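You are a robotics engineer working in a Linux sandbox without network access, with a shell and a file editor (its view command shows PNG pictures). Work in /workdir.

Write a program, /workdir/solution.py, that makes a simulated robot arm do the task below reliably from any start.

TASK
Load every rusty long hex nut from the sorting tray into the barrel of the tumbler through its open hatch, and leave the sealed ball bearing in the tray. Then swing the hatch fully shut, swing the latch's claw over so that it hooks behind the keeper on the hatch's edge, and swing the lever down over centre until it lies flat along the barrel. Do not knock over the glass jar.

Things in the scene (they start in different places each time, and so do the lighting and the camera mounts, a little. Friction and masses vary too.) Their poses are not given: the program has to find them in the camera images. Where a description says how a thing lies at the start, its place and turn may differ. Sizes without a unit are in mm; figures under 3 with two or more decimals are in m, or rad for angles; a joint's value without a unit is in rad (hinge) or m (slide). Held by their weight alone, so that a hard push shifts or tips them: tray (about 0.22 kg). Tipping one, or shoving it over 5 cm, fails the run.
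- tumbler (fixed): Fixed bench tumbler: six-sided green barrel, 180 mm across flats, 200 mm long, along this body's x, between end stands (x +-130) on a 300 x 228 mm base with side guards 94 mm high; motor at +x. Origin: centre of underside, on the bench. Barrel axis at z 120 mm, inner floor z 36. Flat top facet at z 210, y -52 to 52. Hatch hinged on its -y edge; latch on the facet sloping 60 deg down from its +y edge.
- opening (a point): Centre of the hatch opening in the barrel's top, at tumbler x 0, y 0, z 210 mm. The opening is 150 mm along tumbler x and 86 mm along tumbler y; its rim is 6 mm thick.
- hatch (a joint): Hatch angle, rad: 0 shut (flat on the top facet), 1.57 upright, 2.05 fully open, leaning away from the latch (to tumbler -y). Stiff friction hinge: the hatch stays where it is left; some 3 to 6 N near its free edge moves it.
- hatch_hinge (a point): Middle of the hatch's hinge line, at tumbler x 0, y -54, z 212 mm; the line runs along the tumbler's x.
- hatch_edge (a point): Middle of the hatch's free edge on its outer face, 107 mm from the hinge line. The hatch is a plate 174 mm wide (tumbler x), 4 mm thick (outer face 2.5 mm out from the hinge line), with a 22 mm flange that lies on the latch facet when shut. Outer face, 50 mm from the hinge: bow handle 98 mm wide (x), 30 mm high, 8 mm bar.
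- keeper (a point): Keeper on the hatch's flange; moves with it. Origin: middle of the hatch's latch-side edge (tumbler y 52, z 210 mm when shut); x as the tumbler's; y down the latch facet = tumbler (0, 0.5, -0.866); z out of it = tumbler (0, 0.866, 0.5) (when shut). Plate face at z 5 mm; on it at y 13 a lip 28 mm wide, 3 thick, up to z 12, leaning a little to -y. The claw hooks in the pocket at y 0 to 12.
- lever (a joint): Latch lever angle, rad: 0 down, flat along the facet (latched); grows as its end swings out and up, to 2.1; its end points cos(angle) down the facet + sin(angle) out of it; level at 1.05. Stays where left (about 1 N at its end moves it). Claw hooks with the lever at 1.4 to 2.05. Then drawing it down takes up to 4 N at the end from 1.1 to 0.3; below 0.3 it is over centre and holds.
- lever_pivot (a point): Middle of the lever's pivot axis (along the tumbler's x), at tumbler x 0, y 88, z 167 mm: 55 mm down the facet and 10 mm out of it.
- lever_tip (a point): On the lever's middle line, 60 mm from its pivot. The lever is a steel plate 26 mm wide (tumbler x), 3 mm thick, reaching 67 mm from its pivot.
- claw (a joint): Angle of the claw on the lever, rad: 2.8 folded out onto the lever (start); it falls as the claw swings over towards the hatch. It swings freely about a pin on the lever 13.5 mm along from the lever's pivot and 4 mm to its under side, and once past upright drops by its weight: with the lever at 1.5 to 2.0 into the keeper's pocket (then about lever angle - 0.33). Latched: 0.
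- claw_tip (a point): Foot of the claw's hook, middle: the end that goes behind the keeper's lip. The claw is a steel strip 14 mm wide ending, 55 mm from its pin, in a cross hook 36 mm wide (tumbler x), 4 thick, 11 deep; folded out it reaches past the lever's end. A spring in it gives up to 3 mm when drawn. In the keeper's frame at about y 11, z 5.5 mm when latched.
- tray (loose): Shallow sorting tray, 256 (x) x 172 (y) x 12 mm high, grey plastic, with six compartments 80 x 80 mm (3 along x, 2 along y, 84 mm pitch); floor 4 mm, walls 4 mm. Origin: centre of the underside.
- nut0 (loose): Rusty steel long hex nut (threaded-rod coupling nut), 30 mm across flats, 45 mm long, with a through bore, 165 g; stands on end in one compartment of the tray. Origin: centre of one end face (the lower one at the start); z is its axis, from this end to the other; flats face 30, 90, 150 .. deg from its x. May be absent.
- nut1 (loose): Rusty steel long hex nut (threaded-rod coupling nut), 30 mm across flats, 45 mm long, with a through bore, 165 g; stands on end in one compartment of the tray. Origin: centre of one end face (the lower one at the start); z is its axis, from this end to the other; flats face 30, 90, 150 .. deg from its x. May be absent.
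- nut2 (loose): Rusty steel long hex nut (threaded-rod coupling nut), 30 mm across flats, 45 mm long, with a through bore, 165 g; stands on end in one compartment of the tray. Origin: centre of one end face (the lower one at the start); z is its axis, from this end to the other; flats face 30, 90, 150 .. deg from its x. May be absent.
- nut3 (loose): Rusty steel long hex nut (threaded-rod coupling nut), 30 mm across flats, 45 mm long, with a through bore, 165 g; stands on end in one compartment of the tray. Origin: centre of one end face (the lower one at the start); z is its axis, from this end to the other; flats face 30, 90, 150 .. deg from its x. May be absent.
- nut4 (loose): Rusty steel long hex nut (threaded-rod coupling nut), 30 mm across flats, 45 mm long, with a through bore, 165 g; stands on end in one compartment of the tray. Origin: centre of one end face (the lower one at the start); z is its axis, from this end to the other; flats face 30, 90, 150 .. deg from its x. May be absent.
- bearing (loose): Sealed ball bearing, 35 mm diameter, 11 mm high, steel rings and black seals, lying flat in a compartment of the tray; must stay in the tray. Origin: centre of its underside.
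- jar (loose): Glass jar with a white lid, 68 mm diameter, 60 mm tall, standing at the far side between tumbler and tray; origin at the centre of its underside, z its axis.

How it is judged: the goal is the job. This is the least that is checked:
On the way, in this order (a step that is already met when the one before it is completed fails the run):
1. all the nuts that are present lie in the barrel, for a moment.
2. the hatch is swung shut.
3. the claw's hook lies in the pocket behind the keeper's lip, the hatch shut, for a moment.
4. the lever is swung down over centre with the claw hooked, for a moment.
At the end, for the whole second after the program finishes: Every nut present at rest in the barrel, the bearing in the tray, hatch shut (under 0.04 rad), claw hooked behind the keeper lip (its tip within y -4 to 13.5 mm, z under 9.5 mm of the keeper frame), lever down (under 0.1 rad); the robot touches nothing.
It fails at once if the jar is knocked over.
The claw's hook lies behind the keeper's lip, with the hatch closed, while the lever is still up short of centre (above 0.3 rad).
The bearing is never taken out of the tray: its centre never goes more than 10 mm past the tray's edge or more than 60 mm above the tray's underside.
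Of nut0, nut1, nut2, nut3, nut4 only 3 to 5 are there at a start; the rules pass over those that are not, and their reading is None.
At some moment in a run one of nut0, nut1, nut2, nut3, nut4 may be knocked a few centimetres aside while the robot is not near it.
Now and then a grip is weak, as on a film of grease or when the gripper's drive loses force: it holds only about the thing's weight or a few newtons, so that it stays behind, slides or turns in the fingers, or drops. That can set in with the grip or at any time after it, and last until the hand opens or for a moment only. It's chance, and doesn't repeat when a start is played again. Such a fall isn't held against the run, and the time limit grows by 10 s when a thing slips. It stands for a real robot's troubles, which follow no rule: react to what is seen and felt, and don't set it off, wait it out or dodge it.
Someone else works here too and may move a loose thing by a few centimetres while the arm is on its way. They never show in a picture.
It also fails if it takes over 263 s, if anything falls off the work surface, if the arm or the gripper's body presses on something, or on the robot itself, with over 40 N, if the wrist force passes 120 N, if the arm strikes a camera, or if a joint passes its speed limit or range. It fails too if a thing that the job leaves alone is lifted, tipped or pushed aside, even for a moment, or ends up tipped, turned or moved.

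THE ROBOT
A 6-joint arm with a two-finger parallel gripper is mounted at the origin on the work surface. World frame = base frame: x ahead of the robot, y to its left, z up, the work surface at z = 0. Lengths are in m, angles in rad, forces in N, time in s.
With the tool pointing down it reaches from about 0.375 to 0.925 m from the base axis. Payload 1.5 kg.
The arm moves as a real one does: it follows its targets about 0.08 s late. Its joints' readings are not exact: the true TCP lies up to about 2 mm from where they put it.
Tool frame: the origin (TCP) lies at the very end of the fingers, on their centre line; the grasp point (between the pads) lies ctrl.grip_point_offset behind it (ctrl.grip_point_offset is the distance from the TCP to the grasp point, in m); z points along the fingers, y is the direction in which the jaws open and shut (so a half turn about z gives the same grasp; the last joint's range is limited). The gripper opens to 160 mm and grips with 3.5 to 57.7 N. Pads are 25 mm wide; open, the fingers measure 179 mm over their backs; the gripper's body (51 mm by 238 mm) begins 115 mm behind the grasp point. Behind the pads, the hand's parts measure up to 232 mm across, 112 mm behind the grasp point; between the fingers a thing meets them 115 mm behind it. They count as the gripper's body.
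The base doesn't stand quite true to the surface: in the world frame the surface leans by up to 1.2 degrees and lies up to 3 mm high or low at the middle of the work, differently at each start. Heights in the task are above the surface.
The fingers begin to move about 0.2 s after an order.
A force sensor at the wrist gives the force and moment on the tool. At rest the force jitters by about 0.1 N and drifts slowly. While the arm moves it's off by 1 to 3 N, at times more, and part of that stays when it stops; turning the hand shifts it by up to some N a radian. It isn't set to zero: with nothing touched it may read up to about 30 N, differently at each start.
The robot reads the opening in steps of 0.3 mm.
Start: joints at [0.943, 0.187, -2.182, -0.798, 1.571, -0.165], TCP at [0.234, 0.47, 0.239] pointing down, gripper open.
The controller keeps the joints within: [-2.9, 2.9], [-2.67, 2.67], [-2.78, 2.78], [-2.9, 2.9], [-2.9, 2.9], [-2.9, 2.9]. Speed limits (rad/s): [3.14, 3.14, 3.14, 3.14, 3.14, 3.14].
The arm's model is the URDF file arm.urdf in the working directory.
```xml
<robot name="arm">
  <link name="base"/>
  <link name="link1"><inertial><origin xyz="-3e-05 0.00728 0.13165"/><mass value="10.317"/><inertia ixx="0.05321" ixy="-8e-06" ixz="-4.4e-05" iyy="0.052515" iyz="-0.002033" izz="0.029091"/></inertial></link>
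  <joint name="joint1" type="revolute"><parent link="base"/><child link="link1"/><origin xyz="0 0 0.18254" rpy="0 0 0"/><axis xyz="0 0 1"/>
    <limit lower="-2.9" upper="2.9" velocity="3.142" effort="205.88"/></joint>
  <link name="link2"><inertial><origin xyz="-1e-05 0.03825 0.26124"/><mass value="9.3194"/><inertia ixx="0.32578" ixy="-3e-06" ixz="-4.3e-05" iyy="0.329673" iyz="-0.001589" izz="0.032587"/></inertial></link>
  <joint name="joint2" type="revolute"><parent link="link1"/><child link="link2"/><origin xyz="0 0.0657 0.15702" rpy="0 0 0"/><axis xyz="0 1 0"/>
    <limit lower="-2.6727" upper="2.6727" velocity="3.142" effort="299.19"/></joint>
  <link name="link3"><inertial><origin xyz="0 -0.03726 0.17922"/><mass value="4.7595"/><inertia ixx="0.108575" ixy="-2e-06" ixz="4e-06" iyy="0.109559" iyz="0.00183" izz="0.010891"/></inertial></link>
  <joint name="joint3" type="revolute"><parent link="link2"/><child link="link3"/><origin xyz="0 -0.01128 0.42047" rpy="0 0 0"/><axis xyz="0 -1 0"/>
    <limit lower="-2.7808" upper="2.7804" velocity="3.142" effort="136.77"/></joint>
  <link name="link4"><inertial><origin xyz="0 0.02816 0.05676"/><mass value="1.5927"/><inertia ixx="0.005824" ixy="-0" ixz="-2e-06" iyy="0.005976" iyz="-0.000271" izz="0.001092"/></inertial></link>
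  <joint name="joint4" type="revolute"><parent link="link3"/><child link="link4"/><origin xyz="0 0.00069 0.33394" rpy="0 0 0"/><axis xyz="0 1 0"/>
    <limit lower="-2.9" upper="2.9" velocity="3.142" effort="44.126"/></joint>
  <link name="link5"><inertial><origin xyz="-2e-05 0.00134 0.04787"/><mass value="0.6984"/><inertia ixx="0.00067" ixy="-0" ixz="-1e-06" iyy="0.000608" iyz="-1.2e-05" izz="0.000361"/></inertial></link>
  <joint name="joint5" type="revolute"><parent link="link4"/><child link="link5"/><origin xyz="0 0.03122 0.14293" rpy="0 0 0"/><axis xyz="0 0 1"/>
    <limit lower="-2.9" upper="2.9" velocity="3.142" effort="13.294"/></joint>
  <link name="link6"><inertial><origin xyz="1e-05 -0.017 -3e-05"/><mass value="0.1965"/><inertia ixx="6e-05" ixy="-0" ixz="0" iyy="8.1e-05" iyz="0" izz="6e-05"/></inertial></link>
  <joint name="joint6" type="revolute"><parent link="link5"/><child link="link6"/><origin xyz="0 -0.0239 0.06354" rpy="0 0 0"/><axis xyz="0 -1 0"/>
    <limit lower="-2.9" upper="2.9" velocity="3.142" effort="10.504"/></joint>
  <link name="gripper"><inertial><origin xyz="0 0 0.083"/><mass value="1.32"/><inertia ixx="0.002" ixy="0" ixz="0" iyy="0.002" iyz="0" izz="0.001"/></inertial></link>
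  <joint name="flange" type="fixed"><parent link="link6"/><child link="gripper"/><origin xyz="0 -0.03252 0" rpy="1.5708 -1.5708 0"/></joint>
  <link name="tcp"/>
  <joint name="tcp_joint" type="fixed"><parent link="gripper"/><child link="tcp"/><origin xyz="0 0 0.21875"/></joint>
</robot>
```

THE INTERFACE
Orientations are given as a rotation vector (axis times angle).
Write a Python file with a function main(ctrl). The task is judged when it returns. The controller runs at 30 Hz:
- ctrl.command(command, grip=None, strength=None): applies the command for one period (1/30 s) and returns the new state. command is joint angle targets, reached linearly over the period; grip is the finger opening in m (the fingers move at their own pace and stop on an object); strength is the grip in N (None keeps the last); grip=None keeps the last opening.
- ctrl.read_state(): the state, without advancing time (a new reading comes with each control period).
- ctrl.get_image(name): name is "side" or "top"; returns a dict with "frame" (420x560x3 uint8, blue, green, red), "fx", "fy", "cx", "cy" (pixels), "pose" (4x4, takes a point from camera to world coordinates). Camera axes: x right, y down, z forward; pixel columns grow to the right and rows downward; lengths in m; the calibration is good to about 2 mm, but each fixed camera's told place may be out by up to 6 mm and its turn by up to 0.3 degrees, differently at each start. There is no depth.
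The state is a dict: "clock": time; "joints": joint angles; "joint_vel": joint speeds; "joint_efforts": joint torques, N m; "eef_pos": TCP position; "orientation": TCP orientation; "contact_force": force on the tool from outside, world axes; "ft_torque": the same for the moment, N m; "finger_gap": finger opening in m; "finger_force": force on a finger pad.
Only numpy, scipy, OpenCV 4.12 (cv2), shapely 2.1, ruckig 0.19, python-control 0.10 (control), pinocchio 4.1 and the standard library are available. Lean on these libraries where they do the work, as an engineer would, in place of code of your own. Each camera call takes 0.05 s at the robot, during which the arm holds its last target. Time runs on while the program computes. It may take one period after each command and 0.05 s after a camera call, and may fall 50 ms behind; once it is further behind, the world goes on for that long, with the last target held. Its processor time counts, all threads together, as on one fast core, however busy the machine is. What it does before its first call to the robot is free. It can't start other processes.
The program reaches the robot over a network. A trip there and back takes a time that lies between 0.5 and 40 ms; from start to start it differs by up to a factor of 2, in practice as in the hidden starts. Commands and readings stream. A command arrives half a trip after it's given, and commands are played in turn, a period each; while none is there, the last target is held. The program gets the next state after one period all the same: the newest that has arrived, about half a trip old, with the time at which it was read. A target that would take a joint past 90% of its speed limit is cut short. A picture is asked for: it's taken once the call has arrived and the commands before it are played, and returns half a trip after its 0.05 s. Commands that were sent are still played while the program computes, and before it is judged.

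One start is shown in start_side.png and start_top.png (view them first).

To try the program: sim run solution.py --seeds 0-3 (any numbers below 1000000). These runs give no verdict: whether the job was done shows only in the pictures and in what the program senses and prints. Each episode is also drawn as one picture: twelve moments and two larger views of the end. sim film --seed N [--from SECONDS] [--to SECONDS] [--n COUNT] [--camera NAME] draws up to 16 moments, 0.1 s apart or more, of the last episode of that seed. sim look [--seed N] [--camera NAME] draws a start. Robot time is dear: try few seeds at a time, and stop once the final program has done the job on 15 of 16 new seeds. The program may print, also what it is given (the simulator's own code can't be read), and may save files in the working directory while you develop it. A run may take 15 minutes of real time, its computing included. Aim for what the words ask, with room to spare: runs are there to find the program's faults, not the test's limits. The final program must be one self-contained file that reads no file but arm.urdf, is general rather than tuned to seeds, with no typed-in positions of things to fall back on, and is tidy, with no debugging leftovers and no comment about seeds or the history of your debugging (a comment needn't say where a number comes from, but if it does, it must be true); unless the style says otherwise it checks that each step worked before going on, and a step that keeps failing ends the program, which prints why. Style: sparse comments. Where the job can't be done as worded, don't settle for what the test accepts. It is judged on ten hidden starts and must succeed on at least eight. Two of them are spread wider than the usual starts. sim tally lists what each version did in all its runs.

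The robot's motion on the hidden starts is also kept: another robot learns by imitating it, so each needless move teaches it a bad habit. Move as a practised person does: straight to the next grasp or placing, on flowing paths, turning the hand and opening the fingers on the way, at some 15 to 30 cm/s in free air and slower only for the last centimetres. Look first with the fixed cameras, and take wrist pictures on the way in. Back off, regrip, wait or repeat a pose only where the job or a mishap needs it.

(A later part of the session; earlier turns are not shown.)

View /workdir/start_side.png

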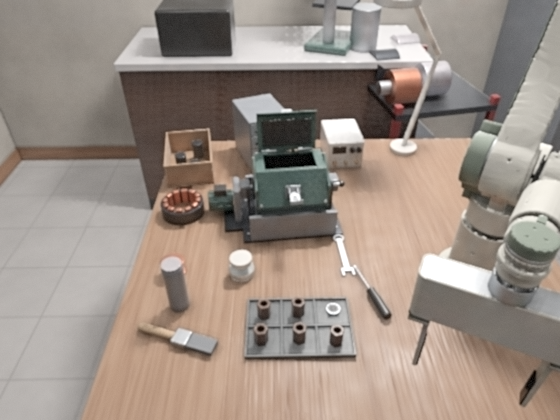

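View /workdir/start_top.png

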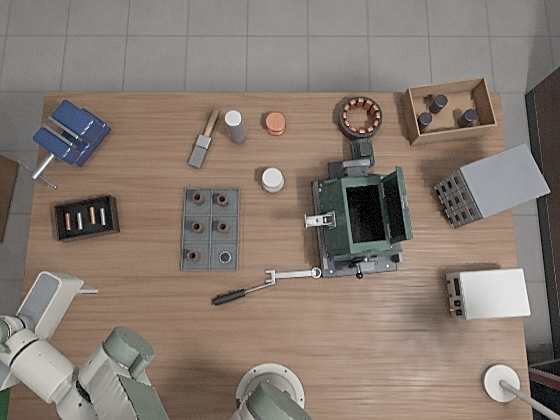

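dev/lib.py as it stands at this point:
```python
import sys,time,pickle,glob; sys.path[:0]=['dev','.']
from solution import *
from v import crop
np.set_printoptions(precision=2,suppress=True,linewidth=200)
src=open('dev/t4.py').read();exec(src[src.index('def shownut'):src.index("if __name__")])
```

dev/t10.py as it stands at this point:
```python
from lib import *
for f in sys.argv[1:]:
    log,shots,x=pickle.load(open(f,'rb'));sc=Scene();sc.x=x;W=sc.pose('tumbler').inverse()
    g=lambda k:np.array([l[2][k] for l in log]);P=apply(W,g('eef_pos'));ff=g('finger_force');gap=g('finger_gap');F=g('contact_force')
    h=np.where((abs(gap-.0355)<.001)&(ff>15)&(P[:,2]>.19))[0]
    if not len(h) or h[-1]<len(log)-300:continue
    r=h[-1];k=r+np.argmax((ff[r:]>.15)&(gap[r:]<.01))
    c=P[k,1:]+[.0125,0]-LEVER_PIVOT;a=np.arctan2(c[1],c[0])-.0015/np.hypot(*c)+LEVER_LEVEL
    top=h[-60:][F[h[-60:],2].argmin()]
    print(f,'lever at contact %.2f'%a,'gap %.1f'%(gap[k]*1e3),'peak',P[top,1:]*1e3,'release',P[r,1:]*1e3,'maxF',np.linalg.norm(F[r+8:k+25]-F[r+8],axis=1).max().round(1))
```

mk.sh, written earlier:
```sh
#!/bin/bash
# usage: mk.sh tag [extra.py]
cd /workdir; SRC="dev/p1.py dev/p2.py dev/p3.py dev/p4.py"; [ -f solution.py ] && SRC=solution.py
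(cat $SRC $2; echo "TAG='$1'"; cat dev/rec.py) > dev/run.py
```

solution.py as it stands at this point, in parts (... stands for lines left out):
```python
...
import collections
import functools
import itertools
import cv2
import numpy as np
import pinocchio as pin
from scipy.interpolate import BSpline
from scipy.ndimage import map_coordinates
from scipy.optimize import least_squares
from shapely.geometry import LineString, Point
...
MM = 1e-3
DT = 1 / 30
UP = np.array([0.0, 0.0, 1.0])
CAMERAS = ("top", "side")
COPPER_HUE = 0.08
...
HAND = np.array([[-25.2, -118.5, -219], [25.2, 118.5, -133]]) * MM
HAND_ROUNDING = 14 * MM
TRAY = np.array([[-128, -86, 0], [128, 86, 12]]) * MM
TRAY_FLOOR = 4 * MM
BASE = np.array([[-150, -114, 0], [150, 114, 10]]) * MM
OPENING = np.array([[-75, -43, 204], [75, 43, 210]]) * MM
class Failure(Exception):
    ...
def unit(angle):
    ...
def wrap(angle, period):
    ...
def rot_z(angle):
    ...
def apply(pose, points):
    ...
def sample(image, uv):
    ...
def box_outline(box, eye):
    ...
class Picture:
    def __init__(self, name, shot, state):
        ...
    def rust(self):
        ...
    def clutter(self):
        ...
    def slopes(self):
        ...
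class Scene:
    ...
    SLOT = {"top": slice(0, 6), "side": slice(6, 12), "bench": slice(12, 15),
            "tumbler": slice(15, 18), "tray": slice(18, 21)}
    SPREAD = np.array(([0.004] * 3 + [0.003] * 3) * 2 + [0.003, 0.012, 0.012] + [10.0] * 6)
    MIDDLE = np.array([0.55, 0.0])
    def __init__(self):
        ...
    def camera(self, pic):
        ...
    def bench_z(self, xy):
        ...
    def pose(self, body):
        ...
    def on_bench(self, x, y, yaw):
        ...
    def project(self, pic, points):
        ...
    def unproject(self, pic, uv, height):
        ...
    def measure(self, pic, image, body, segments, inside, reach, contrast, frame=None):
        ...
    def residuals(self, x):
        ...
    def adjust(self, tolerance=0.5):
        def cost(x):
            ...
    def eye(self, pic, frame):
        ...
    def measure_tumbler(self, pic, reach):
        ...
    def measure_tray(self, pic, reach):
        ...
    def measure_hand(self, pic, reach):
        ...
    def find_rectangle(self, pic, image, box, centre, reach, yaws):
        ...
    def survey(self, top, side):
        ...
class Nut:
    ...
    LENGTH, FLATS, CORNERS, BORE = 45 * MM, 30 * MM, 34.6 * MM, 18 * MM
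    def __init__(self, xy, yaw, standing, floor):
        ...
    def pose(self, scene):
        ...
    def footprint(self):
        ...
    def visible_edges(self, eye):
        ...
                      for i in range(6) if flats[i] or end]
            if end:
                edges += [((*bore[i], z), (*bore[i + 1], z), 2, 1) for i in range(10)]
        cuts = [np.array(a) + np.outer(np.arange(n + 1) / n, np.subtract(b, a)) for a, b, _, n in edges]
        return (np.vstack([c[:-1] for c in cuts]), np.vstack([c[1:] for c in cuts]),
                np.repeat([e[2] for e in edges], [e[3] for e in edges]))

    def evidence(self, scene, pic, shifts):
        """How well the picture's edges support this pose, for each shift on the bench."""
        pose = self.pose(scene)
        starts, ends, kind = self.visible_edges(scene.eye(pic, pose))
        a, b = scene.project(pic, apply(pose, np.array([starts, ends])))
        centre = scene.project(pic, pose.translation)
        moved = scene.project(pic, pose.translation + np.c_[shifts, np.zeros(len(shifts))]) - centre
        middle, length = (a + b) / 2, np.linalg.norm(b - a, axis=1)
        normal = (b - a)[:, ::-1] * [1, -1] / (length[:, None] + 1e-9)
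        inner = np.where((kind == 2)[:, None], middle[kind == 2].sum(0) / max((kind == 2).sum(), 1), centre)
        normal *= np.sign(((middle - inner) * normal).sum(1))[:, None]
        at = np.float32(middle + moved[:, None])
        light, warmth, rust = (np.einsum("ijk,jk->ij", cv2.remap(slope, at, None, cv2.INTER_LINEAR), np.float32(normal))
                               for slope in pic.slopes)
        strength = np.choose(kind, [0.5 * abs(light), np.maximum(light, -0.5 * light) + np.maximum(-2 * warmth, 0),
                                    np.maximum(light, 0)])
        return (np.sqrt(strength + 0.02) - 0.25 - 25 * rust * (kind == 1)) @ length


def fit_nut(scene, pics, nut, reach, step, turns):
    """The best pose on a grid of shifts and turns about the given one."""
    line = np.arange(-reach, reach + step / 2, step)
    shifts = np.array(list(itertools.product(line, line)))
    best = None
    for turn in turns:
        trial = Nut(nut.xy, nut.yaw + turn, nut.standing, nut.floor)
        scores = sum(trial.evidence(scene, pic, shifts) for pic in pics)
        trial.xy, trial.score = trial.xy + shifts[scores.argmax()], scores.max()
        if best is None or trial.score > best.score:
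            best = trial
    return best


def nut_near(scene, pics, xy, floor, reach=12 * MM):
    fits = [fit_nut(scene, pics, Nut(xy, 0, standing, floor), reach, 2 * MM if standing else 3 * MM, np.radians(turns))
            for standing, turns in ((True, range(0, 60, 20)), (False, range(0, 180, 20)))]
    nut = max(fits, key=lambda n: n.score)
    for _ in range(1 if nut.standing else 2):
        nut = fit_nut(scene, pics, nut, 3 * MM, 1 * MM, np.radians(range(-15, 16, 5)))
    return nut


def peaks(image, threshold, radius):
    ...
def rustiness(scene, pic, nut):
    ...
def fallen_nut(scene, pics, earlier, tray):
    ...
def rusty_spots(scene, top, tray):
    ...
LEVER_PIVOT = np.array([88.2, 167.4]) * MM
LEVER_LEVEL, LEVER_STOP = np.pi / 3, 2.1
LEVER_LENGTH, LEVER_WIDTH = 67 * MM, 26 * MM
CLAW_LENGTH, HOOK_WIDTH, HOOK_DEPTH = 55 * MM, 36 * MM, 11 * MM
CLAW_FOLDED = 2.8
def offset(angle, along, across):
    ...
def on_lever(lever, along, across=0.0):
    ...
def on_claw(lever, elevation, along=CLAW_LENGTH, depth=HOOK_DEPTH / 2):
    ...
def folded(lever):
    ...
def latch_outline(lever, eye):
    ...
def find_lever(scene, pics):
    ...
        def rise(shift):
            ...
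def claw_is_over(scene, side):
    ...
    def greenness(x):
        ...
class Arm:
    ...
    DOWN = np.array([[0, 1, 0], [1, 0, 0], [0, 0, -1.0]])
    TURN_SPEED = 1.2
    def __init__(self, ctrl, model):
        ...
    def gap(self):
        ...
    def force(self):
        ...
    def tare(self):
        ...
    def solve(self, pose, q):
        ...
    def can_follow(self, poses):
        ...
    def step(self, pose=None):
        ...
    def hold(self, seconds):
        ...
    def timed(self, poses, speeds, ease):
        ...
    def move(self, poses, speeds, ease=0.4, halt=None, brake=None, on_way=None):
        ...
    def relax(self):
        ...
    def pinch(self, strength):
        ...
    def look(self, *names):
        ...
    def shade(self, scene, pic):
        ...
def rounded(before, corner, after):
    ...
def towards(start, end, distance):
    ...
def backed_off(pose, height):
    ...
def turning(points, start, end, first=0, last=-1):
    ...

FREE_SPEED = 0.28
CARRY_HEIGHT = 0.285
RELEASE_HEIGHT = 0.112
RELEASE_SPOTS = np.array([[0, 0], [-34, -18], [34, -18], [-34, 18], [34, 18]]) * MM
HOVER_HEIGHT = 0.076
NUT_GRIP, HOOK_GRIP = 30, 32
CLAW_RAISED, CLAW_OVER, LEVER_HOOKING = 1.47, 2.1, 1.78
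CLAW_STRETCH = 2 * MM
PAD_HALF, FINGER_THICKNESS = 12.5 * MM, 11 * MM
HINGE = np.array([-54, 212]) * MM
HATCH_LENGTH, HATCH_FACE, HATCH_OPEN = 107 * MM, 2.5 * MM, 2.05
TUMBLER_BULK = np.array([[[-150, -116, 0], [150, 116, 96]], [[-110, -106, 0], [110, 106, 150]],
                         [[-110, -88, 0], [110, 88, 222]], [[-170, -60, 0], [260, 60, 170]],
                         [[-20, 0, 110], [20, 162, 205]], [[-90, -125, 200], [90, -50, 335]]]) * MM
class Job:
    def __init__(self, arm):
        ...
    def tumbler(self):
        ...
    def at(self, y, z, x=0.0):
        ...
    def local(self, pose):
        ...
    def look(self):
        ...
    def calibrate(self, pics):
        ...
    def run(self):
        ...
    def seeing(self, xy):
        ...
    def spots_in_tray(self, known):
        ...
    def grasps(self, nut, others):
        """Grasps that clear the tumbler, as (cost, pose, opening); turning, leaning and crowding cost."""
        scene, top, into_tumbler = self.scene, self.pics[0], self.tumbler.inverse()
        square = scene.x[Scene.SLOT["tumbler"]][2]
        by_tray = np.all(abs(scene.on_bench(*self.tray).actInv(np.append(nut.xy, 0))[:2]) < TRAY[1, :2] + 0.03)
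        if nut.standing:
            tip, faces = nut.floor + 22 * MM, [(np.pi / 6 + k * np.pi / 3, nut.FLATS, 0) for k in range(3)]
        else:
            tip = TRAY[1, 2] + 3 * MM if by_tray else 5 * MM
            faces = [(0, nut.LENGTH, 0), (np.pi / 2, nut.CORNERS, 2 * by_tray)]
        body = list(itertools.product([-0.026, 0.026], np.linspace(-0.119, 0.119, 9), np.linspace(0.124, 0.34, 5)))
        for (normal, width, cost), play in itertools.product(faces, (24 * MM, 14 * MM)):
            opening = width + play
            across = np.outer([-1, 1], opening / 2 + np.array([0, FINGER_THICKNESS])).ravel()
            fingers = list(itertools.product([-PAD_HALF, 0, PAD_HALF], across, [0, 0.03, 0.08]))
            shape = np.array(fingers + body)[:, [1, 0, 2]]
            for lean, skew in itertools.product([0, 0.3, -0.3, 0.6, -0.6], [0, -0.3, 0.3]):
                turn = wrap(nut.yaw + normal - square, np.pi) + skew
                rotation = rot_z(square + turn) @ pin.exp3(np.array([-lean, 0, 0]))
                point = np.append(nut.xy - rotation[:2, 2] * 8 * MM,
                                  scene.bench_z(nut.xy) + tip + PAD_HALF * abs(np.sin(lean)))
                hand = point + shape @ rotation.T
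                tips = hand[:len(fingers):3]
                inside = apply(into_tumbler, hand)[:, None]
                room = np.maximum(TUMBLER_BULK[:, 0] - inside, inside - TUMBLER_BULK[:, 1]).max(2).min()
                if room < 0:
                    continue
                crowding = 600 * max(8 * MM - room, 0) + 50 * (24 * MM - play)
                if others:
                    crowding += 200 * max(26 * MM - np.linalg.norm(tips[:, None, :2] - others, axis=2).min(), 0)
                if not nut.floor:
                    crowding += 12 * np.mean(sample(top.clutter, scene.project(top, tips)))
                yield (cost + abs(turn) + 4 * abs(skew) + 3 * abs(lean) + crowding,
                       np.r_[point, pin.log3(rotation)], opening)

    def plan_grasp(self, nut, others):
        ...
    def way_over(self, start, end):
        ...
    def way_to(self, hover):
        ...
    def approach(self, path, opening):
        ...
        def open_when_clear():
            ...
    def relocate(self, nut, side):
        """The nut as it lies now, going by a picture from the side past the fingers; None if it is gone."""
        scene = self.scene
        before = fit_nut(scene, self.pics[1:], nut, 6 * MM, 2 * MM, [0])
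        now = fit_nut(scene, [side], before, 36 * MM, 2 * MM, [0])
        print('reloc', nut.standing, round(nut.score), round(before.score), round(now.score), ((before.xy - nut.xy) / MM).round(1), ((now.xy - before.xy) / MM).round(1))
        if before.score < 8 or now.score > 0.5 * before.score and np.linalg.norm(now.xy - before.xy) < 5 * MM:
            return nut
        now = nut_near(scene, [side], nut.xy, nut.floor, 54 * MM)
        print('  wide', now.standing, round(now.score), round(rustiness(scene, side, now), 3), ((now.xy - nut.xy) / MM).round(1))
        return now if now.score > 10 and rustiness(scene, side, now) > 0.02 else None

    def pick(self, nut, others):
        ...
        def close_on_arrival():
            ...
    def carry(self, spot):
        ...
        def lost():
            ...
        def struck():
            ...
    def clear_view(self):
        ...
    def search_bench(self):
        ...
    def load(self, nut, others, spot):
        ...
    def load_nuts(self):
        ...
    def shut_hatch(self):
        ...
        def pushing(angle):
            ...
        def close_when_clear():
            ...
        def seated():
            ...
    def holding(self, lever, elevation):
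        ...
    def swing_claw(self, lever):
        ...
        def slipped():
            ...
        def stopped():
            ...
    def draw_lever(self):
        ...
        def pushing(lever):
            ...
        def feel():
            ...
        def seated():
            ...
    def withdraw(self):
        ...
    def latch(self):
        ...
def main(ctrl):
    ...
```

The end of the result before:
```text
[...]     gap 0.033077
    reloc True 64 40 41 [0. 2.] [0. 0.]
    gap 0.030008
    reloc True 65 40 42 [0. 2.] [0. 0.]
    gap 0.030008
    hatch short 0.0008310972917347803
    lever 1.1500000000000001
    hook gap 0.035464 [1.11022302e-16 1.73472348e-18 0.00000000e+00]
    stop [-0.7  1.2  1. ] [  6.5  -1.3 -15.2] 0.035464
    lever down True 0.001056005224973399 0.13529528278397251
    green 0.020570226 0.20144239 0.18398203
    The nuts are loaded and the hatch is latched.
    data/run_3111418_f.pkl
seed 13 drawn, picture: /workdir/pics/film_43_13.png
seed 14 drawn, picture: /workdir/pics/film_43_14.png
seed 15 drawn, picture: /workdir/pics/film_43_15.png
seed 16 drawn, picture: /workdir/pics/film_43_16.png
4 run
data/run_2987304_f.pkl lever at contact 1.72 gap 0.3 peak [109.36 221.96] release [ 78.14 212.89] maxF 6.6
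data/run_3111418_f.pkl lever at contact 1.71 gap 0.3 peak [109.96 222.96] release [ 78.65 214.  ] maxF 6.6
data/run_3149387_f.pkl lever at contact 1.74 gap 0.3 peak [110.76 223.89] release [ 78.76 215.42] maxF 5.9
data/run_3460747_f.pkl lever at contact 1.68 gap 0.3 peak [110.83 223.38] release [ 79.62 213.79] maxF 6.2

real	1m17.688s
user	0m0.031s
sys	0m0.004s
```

```bash
cd /workdir; cat > dev/t11.py <<'E'
from lib import *
import solution,inspect,textwrap
src=textwrap.dedent(inspect.getsource(Nut.evidence))
def variant(*reps):
    s=src
    for a,b in reps: assert a in s; s=s.replace(a,b)
    d=dict(vars(solution));exec(s,d);return d['evidence']
V=[variant(),variant(('25 * rust','0 * rust')),variant(('25 * rust','0 * rust'),('- 0.25','- 0.32')),variant(('25 * rust','0 * rust'),('0.5 * abs','1.5 * abs')),variant(('25 * rust','8 * rust'),('0.5 * abs','1.5 * abs'),('- 0.25','- 0.32'))]
E=[]
for f in sorted(glob.glob('data/run_*_[abef].pkl')):
    log,shots,x=pickle.load(open(f,'rb'));sc=Scene();sc.x=x
    g=lambda k:np.array([l[2][k] for l in log]);P=g('eef_pos');ff=g('finger_force');gap=g('finger_gap');t=g('clock');O=g('orientation')
    for k in np.where((ff[1:]>20)&(ff[:-1]<=20)&(P[1:,2]<.04)&(P[1:,2]>.018))[0]+4:
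        j=[i for i,s in enumerate(shots) if s[0]=='top' and s[2]['clock']<t[k] and s[2]['eef_pos'][2]>.1][-1]
        pics=[Picture(*s[:3]) for s in shots[j:j+2]];y=pin.exp3(O[k])[:,1];jaw=np.arctan2(y[1],y[0])
        err=np.degrees(np.pi/6-np.arccos(min(gap[k]/.03464,1)));r=[]
        for v in V:
            Nut.evidence=v;n=fit_nut(sc,pics,Nut(P[k,:2],jaw+np.pi/6,True,.004),.005,.001,np.radians(range(-30,30,3)))
            r.append(np.degrees(n.yaw-jaw-np.pi/6))
        E.append([err,*r])
E=np.array(E);print(E[np.argsort(E[:,0])].round(0));print(np.sqrt(np.mean((abs(E[:,1:])-E[:,:1])**2,0)))
E
python dev/t11.py
```

```text
[[  0.  -3.  -3. -30.  24.   3.]
 [  0.   6.   3.   3.   3.   3.]
 [  0.  -3.  -3.  -9.  -3.  -3.]
 [  0.   0.   0.  -9.   0.   0.]
 [  0.   3.  -0.  -0.  -0.  -0.]
 [  0.   0.  -3.  -9.  -3.  -3.]
 [  0. -30.   0.   0.  -3.  -3.]
 [  0.   3.   3.   0.   3.   3.]
 [  0.  -6.   3.   3.  -3.  -3.]
 [  0.   0.  -6.   0.  -3.  -3.]
 [  0.   0.   0.   3.   0.   0.]
 [  0.  -3.  -3.  -3.  -3.   0.]
 [  0.  -3.   0.   0.   0.   0.]
 [  0.   3.   0.   0.  -3.  -3.]
 [  0.   0.   0.   0.   0.   0.]
 [  0.   6.   3.   3.   0.   3.]
 [  0.   3.   3. -12.   3.   0.]
 [  0.   0.   0.   0.   0.   0.]
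 [  0.   0.   3.  -3.   3.   3.]
 [  0.   3.   3.   3.   0.   3.]
 [  0.   3.   3.   6.   3.   3.]
 [  0.  -3.   0. -15.   0.   0.]
 [  0.  -3.  -3.  -3.  -3.  -3.]
 [  0. -30.  -3.  -3.   3.   3.]
 [  1.  24.   0.  -9.   0.   0.]
 [  1.   3.   3.   3.   3.   3.]
 [  1.  -9.  -0.  -6. -12.  -0.]
 [  1.   3.   6.   6.   6.   9.]
 [  1.   3.   3.   3.   0.   3.]
 [  2.  -3.  -6.   0.  -3.  -3.]
 [  2.  -3.   0.   0.   0.   0.]
 [  2.   0.   0.   0.   9.   9.]
 [  2.  -9.  -9.   0.  -6.  -6.]
 [  4.  -3.   9.   9.  12.  12.]
 [  4.  18. -12.  21. -12. -12.]
 [  4.   0.   0.   0.   3.   3.]
 [  5.   3.  -3.  -3.  -3.  -3.]
 [  5.   0.   0.  -3.   0.   0.]
 [  6.   0.   6. -18.   6.   6.]
 [  8.   0. -12. -12. -15. -12.]
 [  9.  -3.   0.   3.  -3.  -3.]
 [  9.  18.  18.  18.  15.  15.]
 [ 13.   3. -30. -30.  27.  27.]
 [ 13.   0. -24. -24. -21. -21.]]
[8.75 4.78 7.99 5.79 4.26]
```

```bash
cd /workdir; python - <<'E'
exec(open('dev/ed.py').read())
rep("def evidence(self, scene, pic, shifts):","def evidence(self, scene, pic, shifts, rust_weight):")
rep("25 * rust *","rust_weight * rust *")
rep("def fit_nut(scene, pics, nut, reach, step, turns):","def fit_nut(scene, pics, nut, reach, step, turns=(0,), rust_weight=25):")
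rep("trial.evidence(scene, pic, shifts)","trial.evidence(scene, pic, shifts, rust_weight)")
rep("""    for _ in range(1 if nut.standing else 2):
""","""    if nut.standing:
        # Colour is too blurred to show which way the flats face.
        nut = fit_nut(scene, pics, nut, 3 * MM, 1 * MM, np.radians(range(-30, 30, 5)), rust_weight=0)
        return fit_nut(scene, pics, nut, 2 * MM, 1 * MM)
    for _ in range(2):
""")
s=s.replace(" * MM, [0])"," * MM)")
rep("1.47, 2.1, 1.78","1.47, 2.1, 1.82")
save()
E
cat > dev/x.py <<'E'


# dev only: the pictures used for planning show the bench shifted, as if the tray was moved afterwards;
# the first grip on the hook is feeble
SH=[(0.025,0.02),(-0.012,-0.012),(0.0,-0.035),(-0.04,0.0)]
_spots=Job.spots_in_tray
def spots(self,known):
    if self.calibrations>=2 and known and SH:
        d=np.array([*SH.pop(0),0]);print('SHIFT',d)
        c=np.append(self.tray[:2],.03);new=[]
        for p in self.pics:
            Q=c+np.array([[.1,.1,0],[.1,-.1,0],[-.1,-.1,0],[-.1,.1,0]])
            H=cv2.getPerspectiveTransform(np.float32(self.scene.project(p,Q)),np.float32(self.scene.project(p,Q+d)))
            q=Picture(p.name,dict(frame=cv2.warpPerspective(p.frame,H,(560,420)),pose=p.told.homogeneous,fx=p.focal[0],fy=p.focal[1],cx=p.centre[0],cy=p.centre[1]),p.state);q.hidden=p.hidden;new.append(q)
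        self.pics=new
    return _spots(self,known)
Job.spots_in_tray=spots
_pinch=Arm.pinch;W=[3.5]
def pinch(self,strength):
    return _pinch(self,W.pop() if strength==HOOK_GRIP and W else strength)
Arm.pinch=pinch
E
dev/mk.sh g dev/x.py; time sim run dev/run.py --seeds 16,17,4;python dev/t10.py data/run_*_g.pkl
```

```text
seed 16: ran (64.16 s, 1.32 s of it while the program computed)
  peaks (forces smoothed over 0.04 s; joint_speed as a share of its limit): {'wrist_N': 24.02, 'joint_speed': 0.42}
  printed:
    reloc True 56 31 32 [0. 2.] [0. 0.]
    gap 0.030008
    SHIFT [0.025 0.02  0.   ]
    reloc True 62 38 32 [0. 0.] [-26. -20.]
      wide True 33 0.043 [52. -9.]
    gap 0.030349
    SHIFT [-0.012 -0.012  0.   ]
    reloc True 56 31 34 [0. 2.] [12. 12.]
      wide True 35 0.04 [13. 13.]
    gap 0.03069
    SHIFT [ 0.    -0.035  0.   ]
    reloc True 60 36 42 [0. 2.] [ 2. 34.]
      wide True 43 0.045 [ 1. 36.]
    gap 0.031031
    SHIFT [-0.04  0.    0.  ]
    reloc True 59 37 32 [2. 2.] [36. -2.]
      wide True 40 0.05 [39.  1.]
    gap 0.031713
    hatch short 0.0010314737305083276
    lever 1.1500000000000001
    hook gap 0.035805 [ 1.11022302e-16  0.00000000e+00 -2.77555756e-17]
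    stop [-0. -0. 10.] [ 0.  -1.  -5.9] 0.035464
    lever 1.475
    hook gap 0.035464 [1.11022302e-16 0.00000000e+00 2.77555756e-17]
    stop [-0.8  1.2  0.6] [  9.1  -2.  -16.6] 0.035464
    lever down True 0.0012201039690285518 0.12571798464350545
    green 0.02231269 0.20022257 0.18692233
    The nuts are loaded and the hatch is latched.
    data/run_3111418_g.pkl
seed 17: ran (60.53 s, 1.54 s of it while the program computed)
  peaks (forces smoothed over 0.04 s; joint_speed as a share of its limit): {'wrist_N': 25.26, 'joint_speed': 0.33}; upsets: ['nut3 knocked at 39.7 s']
  printed:
    reloc True 71 47 49 [0. 0.] [0. 0.]
    gap 0.030349
    SHIFT [0.025 0.02  0.   ]
    reloc True 58 37 23 [0. 0.] [-26. -20.]
      wide True 25 0.004 [-24. -20.]
    A nut was missed.
    SHIFT [-0.012 -0.012  0.   ]
    reloc True 60 37 38 [0. 0.] [12. 12.]
      wide True 38 0.072 [11. 12.]
    gap 0.030008
    SHIFT [ 0.    -0.035  0.   ]
    reloc True 60 39 43 [0. 0.] [ 0. 36.]
      wide True 43 0.075 [ 0. 35.]
    gap 0.031372
    SHIFT [-0.04  0.    0.  ]
    reloc True 69 47 25 [0. 0.] [36.  0.]
      wide True 41 0.072 [40.  0.]
    gap 0.032736
    hatch short 3.504107634297532e-05
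    lever 0.9750000000000001
    hook gap 0.035805 [ 0.00000000e+00 -6.93889390e-18  2.77555756e-17]
    stop [-0.1  0.1  9.9] [ 2.3 -1.1 -5.6] 0.035805
    lever 1.4500000000000002
    hook gap 0.035464 [ 0.0000000e+00 -6.9388939e-18  0.0000000e+00]
    stop [-0.6  1.3  1.3] [ 11.7  -1.9 -15.8] 0.035464
    lever down True -0.0005921531636511202 0.1113718380976123
    green 0.02080882 0.15305491 0.14245617
    The nuts are loaded and the hatch is latched.
    data/run_3282406_g.pkl
seed 4: ran (59.05 s, 1.63 s of it while the program computed)
  peaks (forces smoothed over 0.04 s; joint_speed as a share of its limit): {'wrist_N': 25.68, 'joint_speed': 0.44}
  printed:
    reloc True 48 33 34 [0. 2.] [0. 0.]
    gap 0.03069
    SHIFT [0.025 0.02  0.   ]
    reloc True 41 26 23 [0. 2.] [-24. -22.]
      wide True 24 0.035 [-25. -19.]
    gap 0.030008
    SHIFT [-0.012 -0.012  0.   ]
    reloc True 46 30 30 [0. 2.] [12. 12.]
      wide True 30 0.035 [13. 14.]
    gap 0.030008
    SHIFT [ 0.    -0.035  0.   ]
    reloc True 44 30 30 [0. 4.] [ 0. 34.]
      wide True 29 0.038 [ 1. 37.]
    gap 0.030008
    SHIFT [-0.04  0.    0.  ]
    reloc True 43 29 17 [0. 2.] [36.  0.]
      wide True 26 0.033 [40.  1.]
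    gap 0.030349
    hatch short 0.0001726039873682383
    lever 0.7250000000000001
    hook gap 0.035805 [ 3.86687529e-05 -6.63871103e-06 -5.61272532e-07]
    stop [-2.  -1.   8.1] [ 6.8 -1.9 -5.9] 0.039215
    lever 1.8
    hook gap 0.035464 [ 2.80740829e-06 -4.81980177e-07 -4.07492107e-08]
    stop [-0.2  1.3  1.1] [ 14.6  -2.4 -15.7] 0.035464
    lever down True -0.0012556379962457061 0.11634613335261547
    green -0.013859351 0.1377234 0.14925113
    The nuts are loaded and the hatch is latched.
    data/run_3129989_g.pkl
seed 4 drawn, picture: /workdir/pics/film_46_4.png
seed 16 drawn, picture: /workdir/pics/film_46_16.png
seed 17 drawn, picture: /workdir/pics/film_46_17.png
3 run
data/run_3111418_g.pkl lever at contact 1.78 gap 0.3 peak [109.99 222.71] release [ 78.13 213.87] maxF 5.6
data/run_3129989_g.pkl lever at contact 1.76 gap 0.3 peak [109.91 222.32] release [ 78.42 213.53] maxF 6.0
data/run_3282406_g.pkl lever at contact 1.79 gap 0.3 peak [110.1  222.42] release [ 78.48 213.85] maxF 5.6

real	1m45.869s
user	0m0.039s
sys	0m0.004s
```

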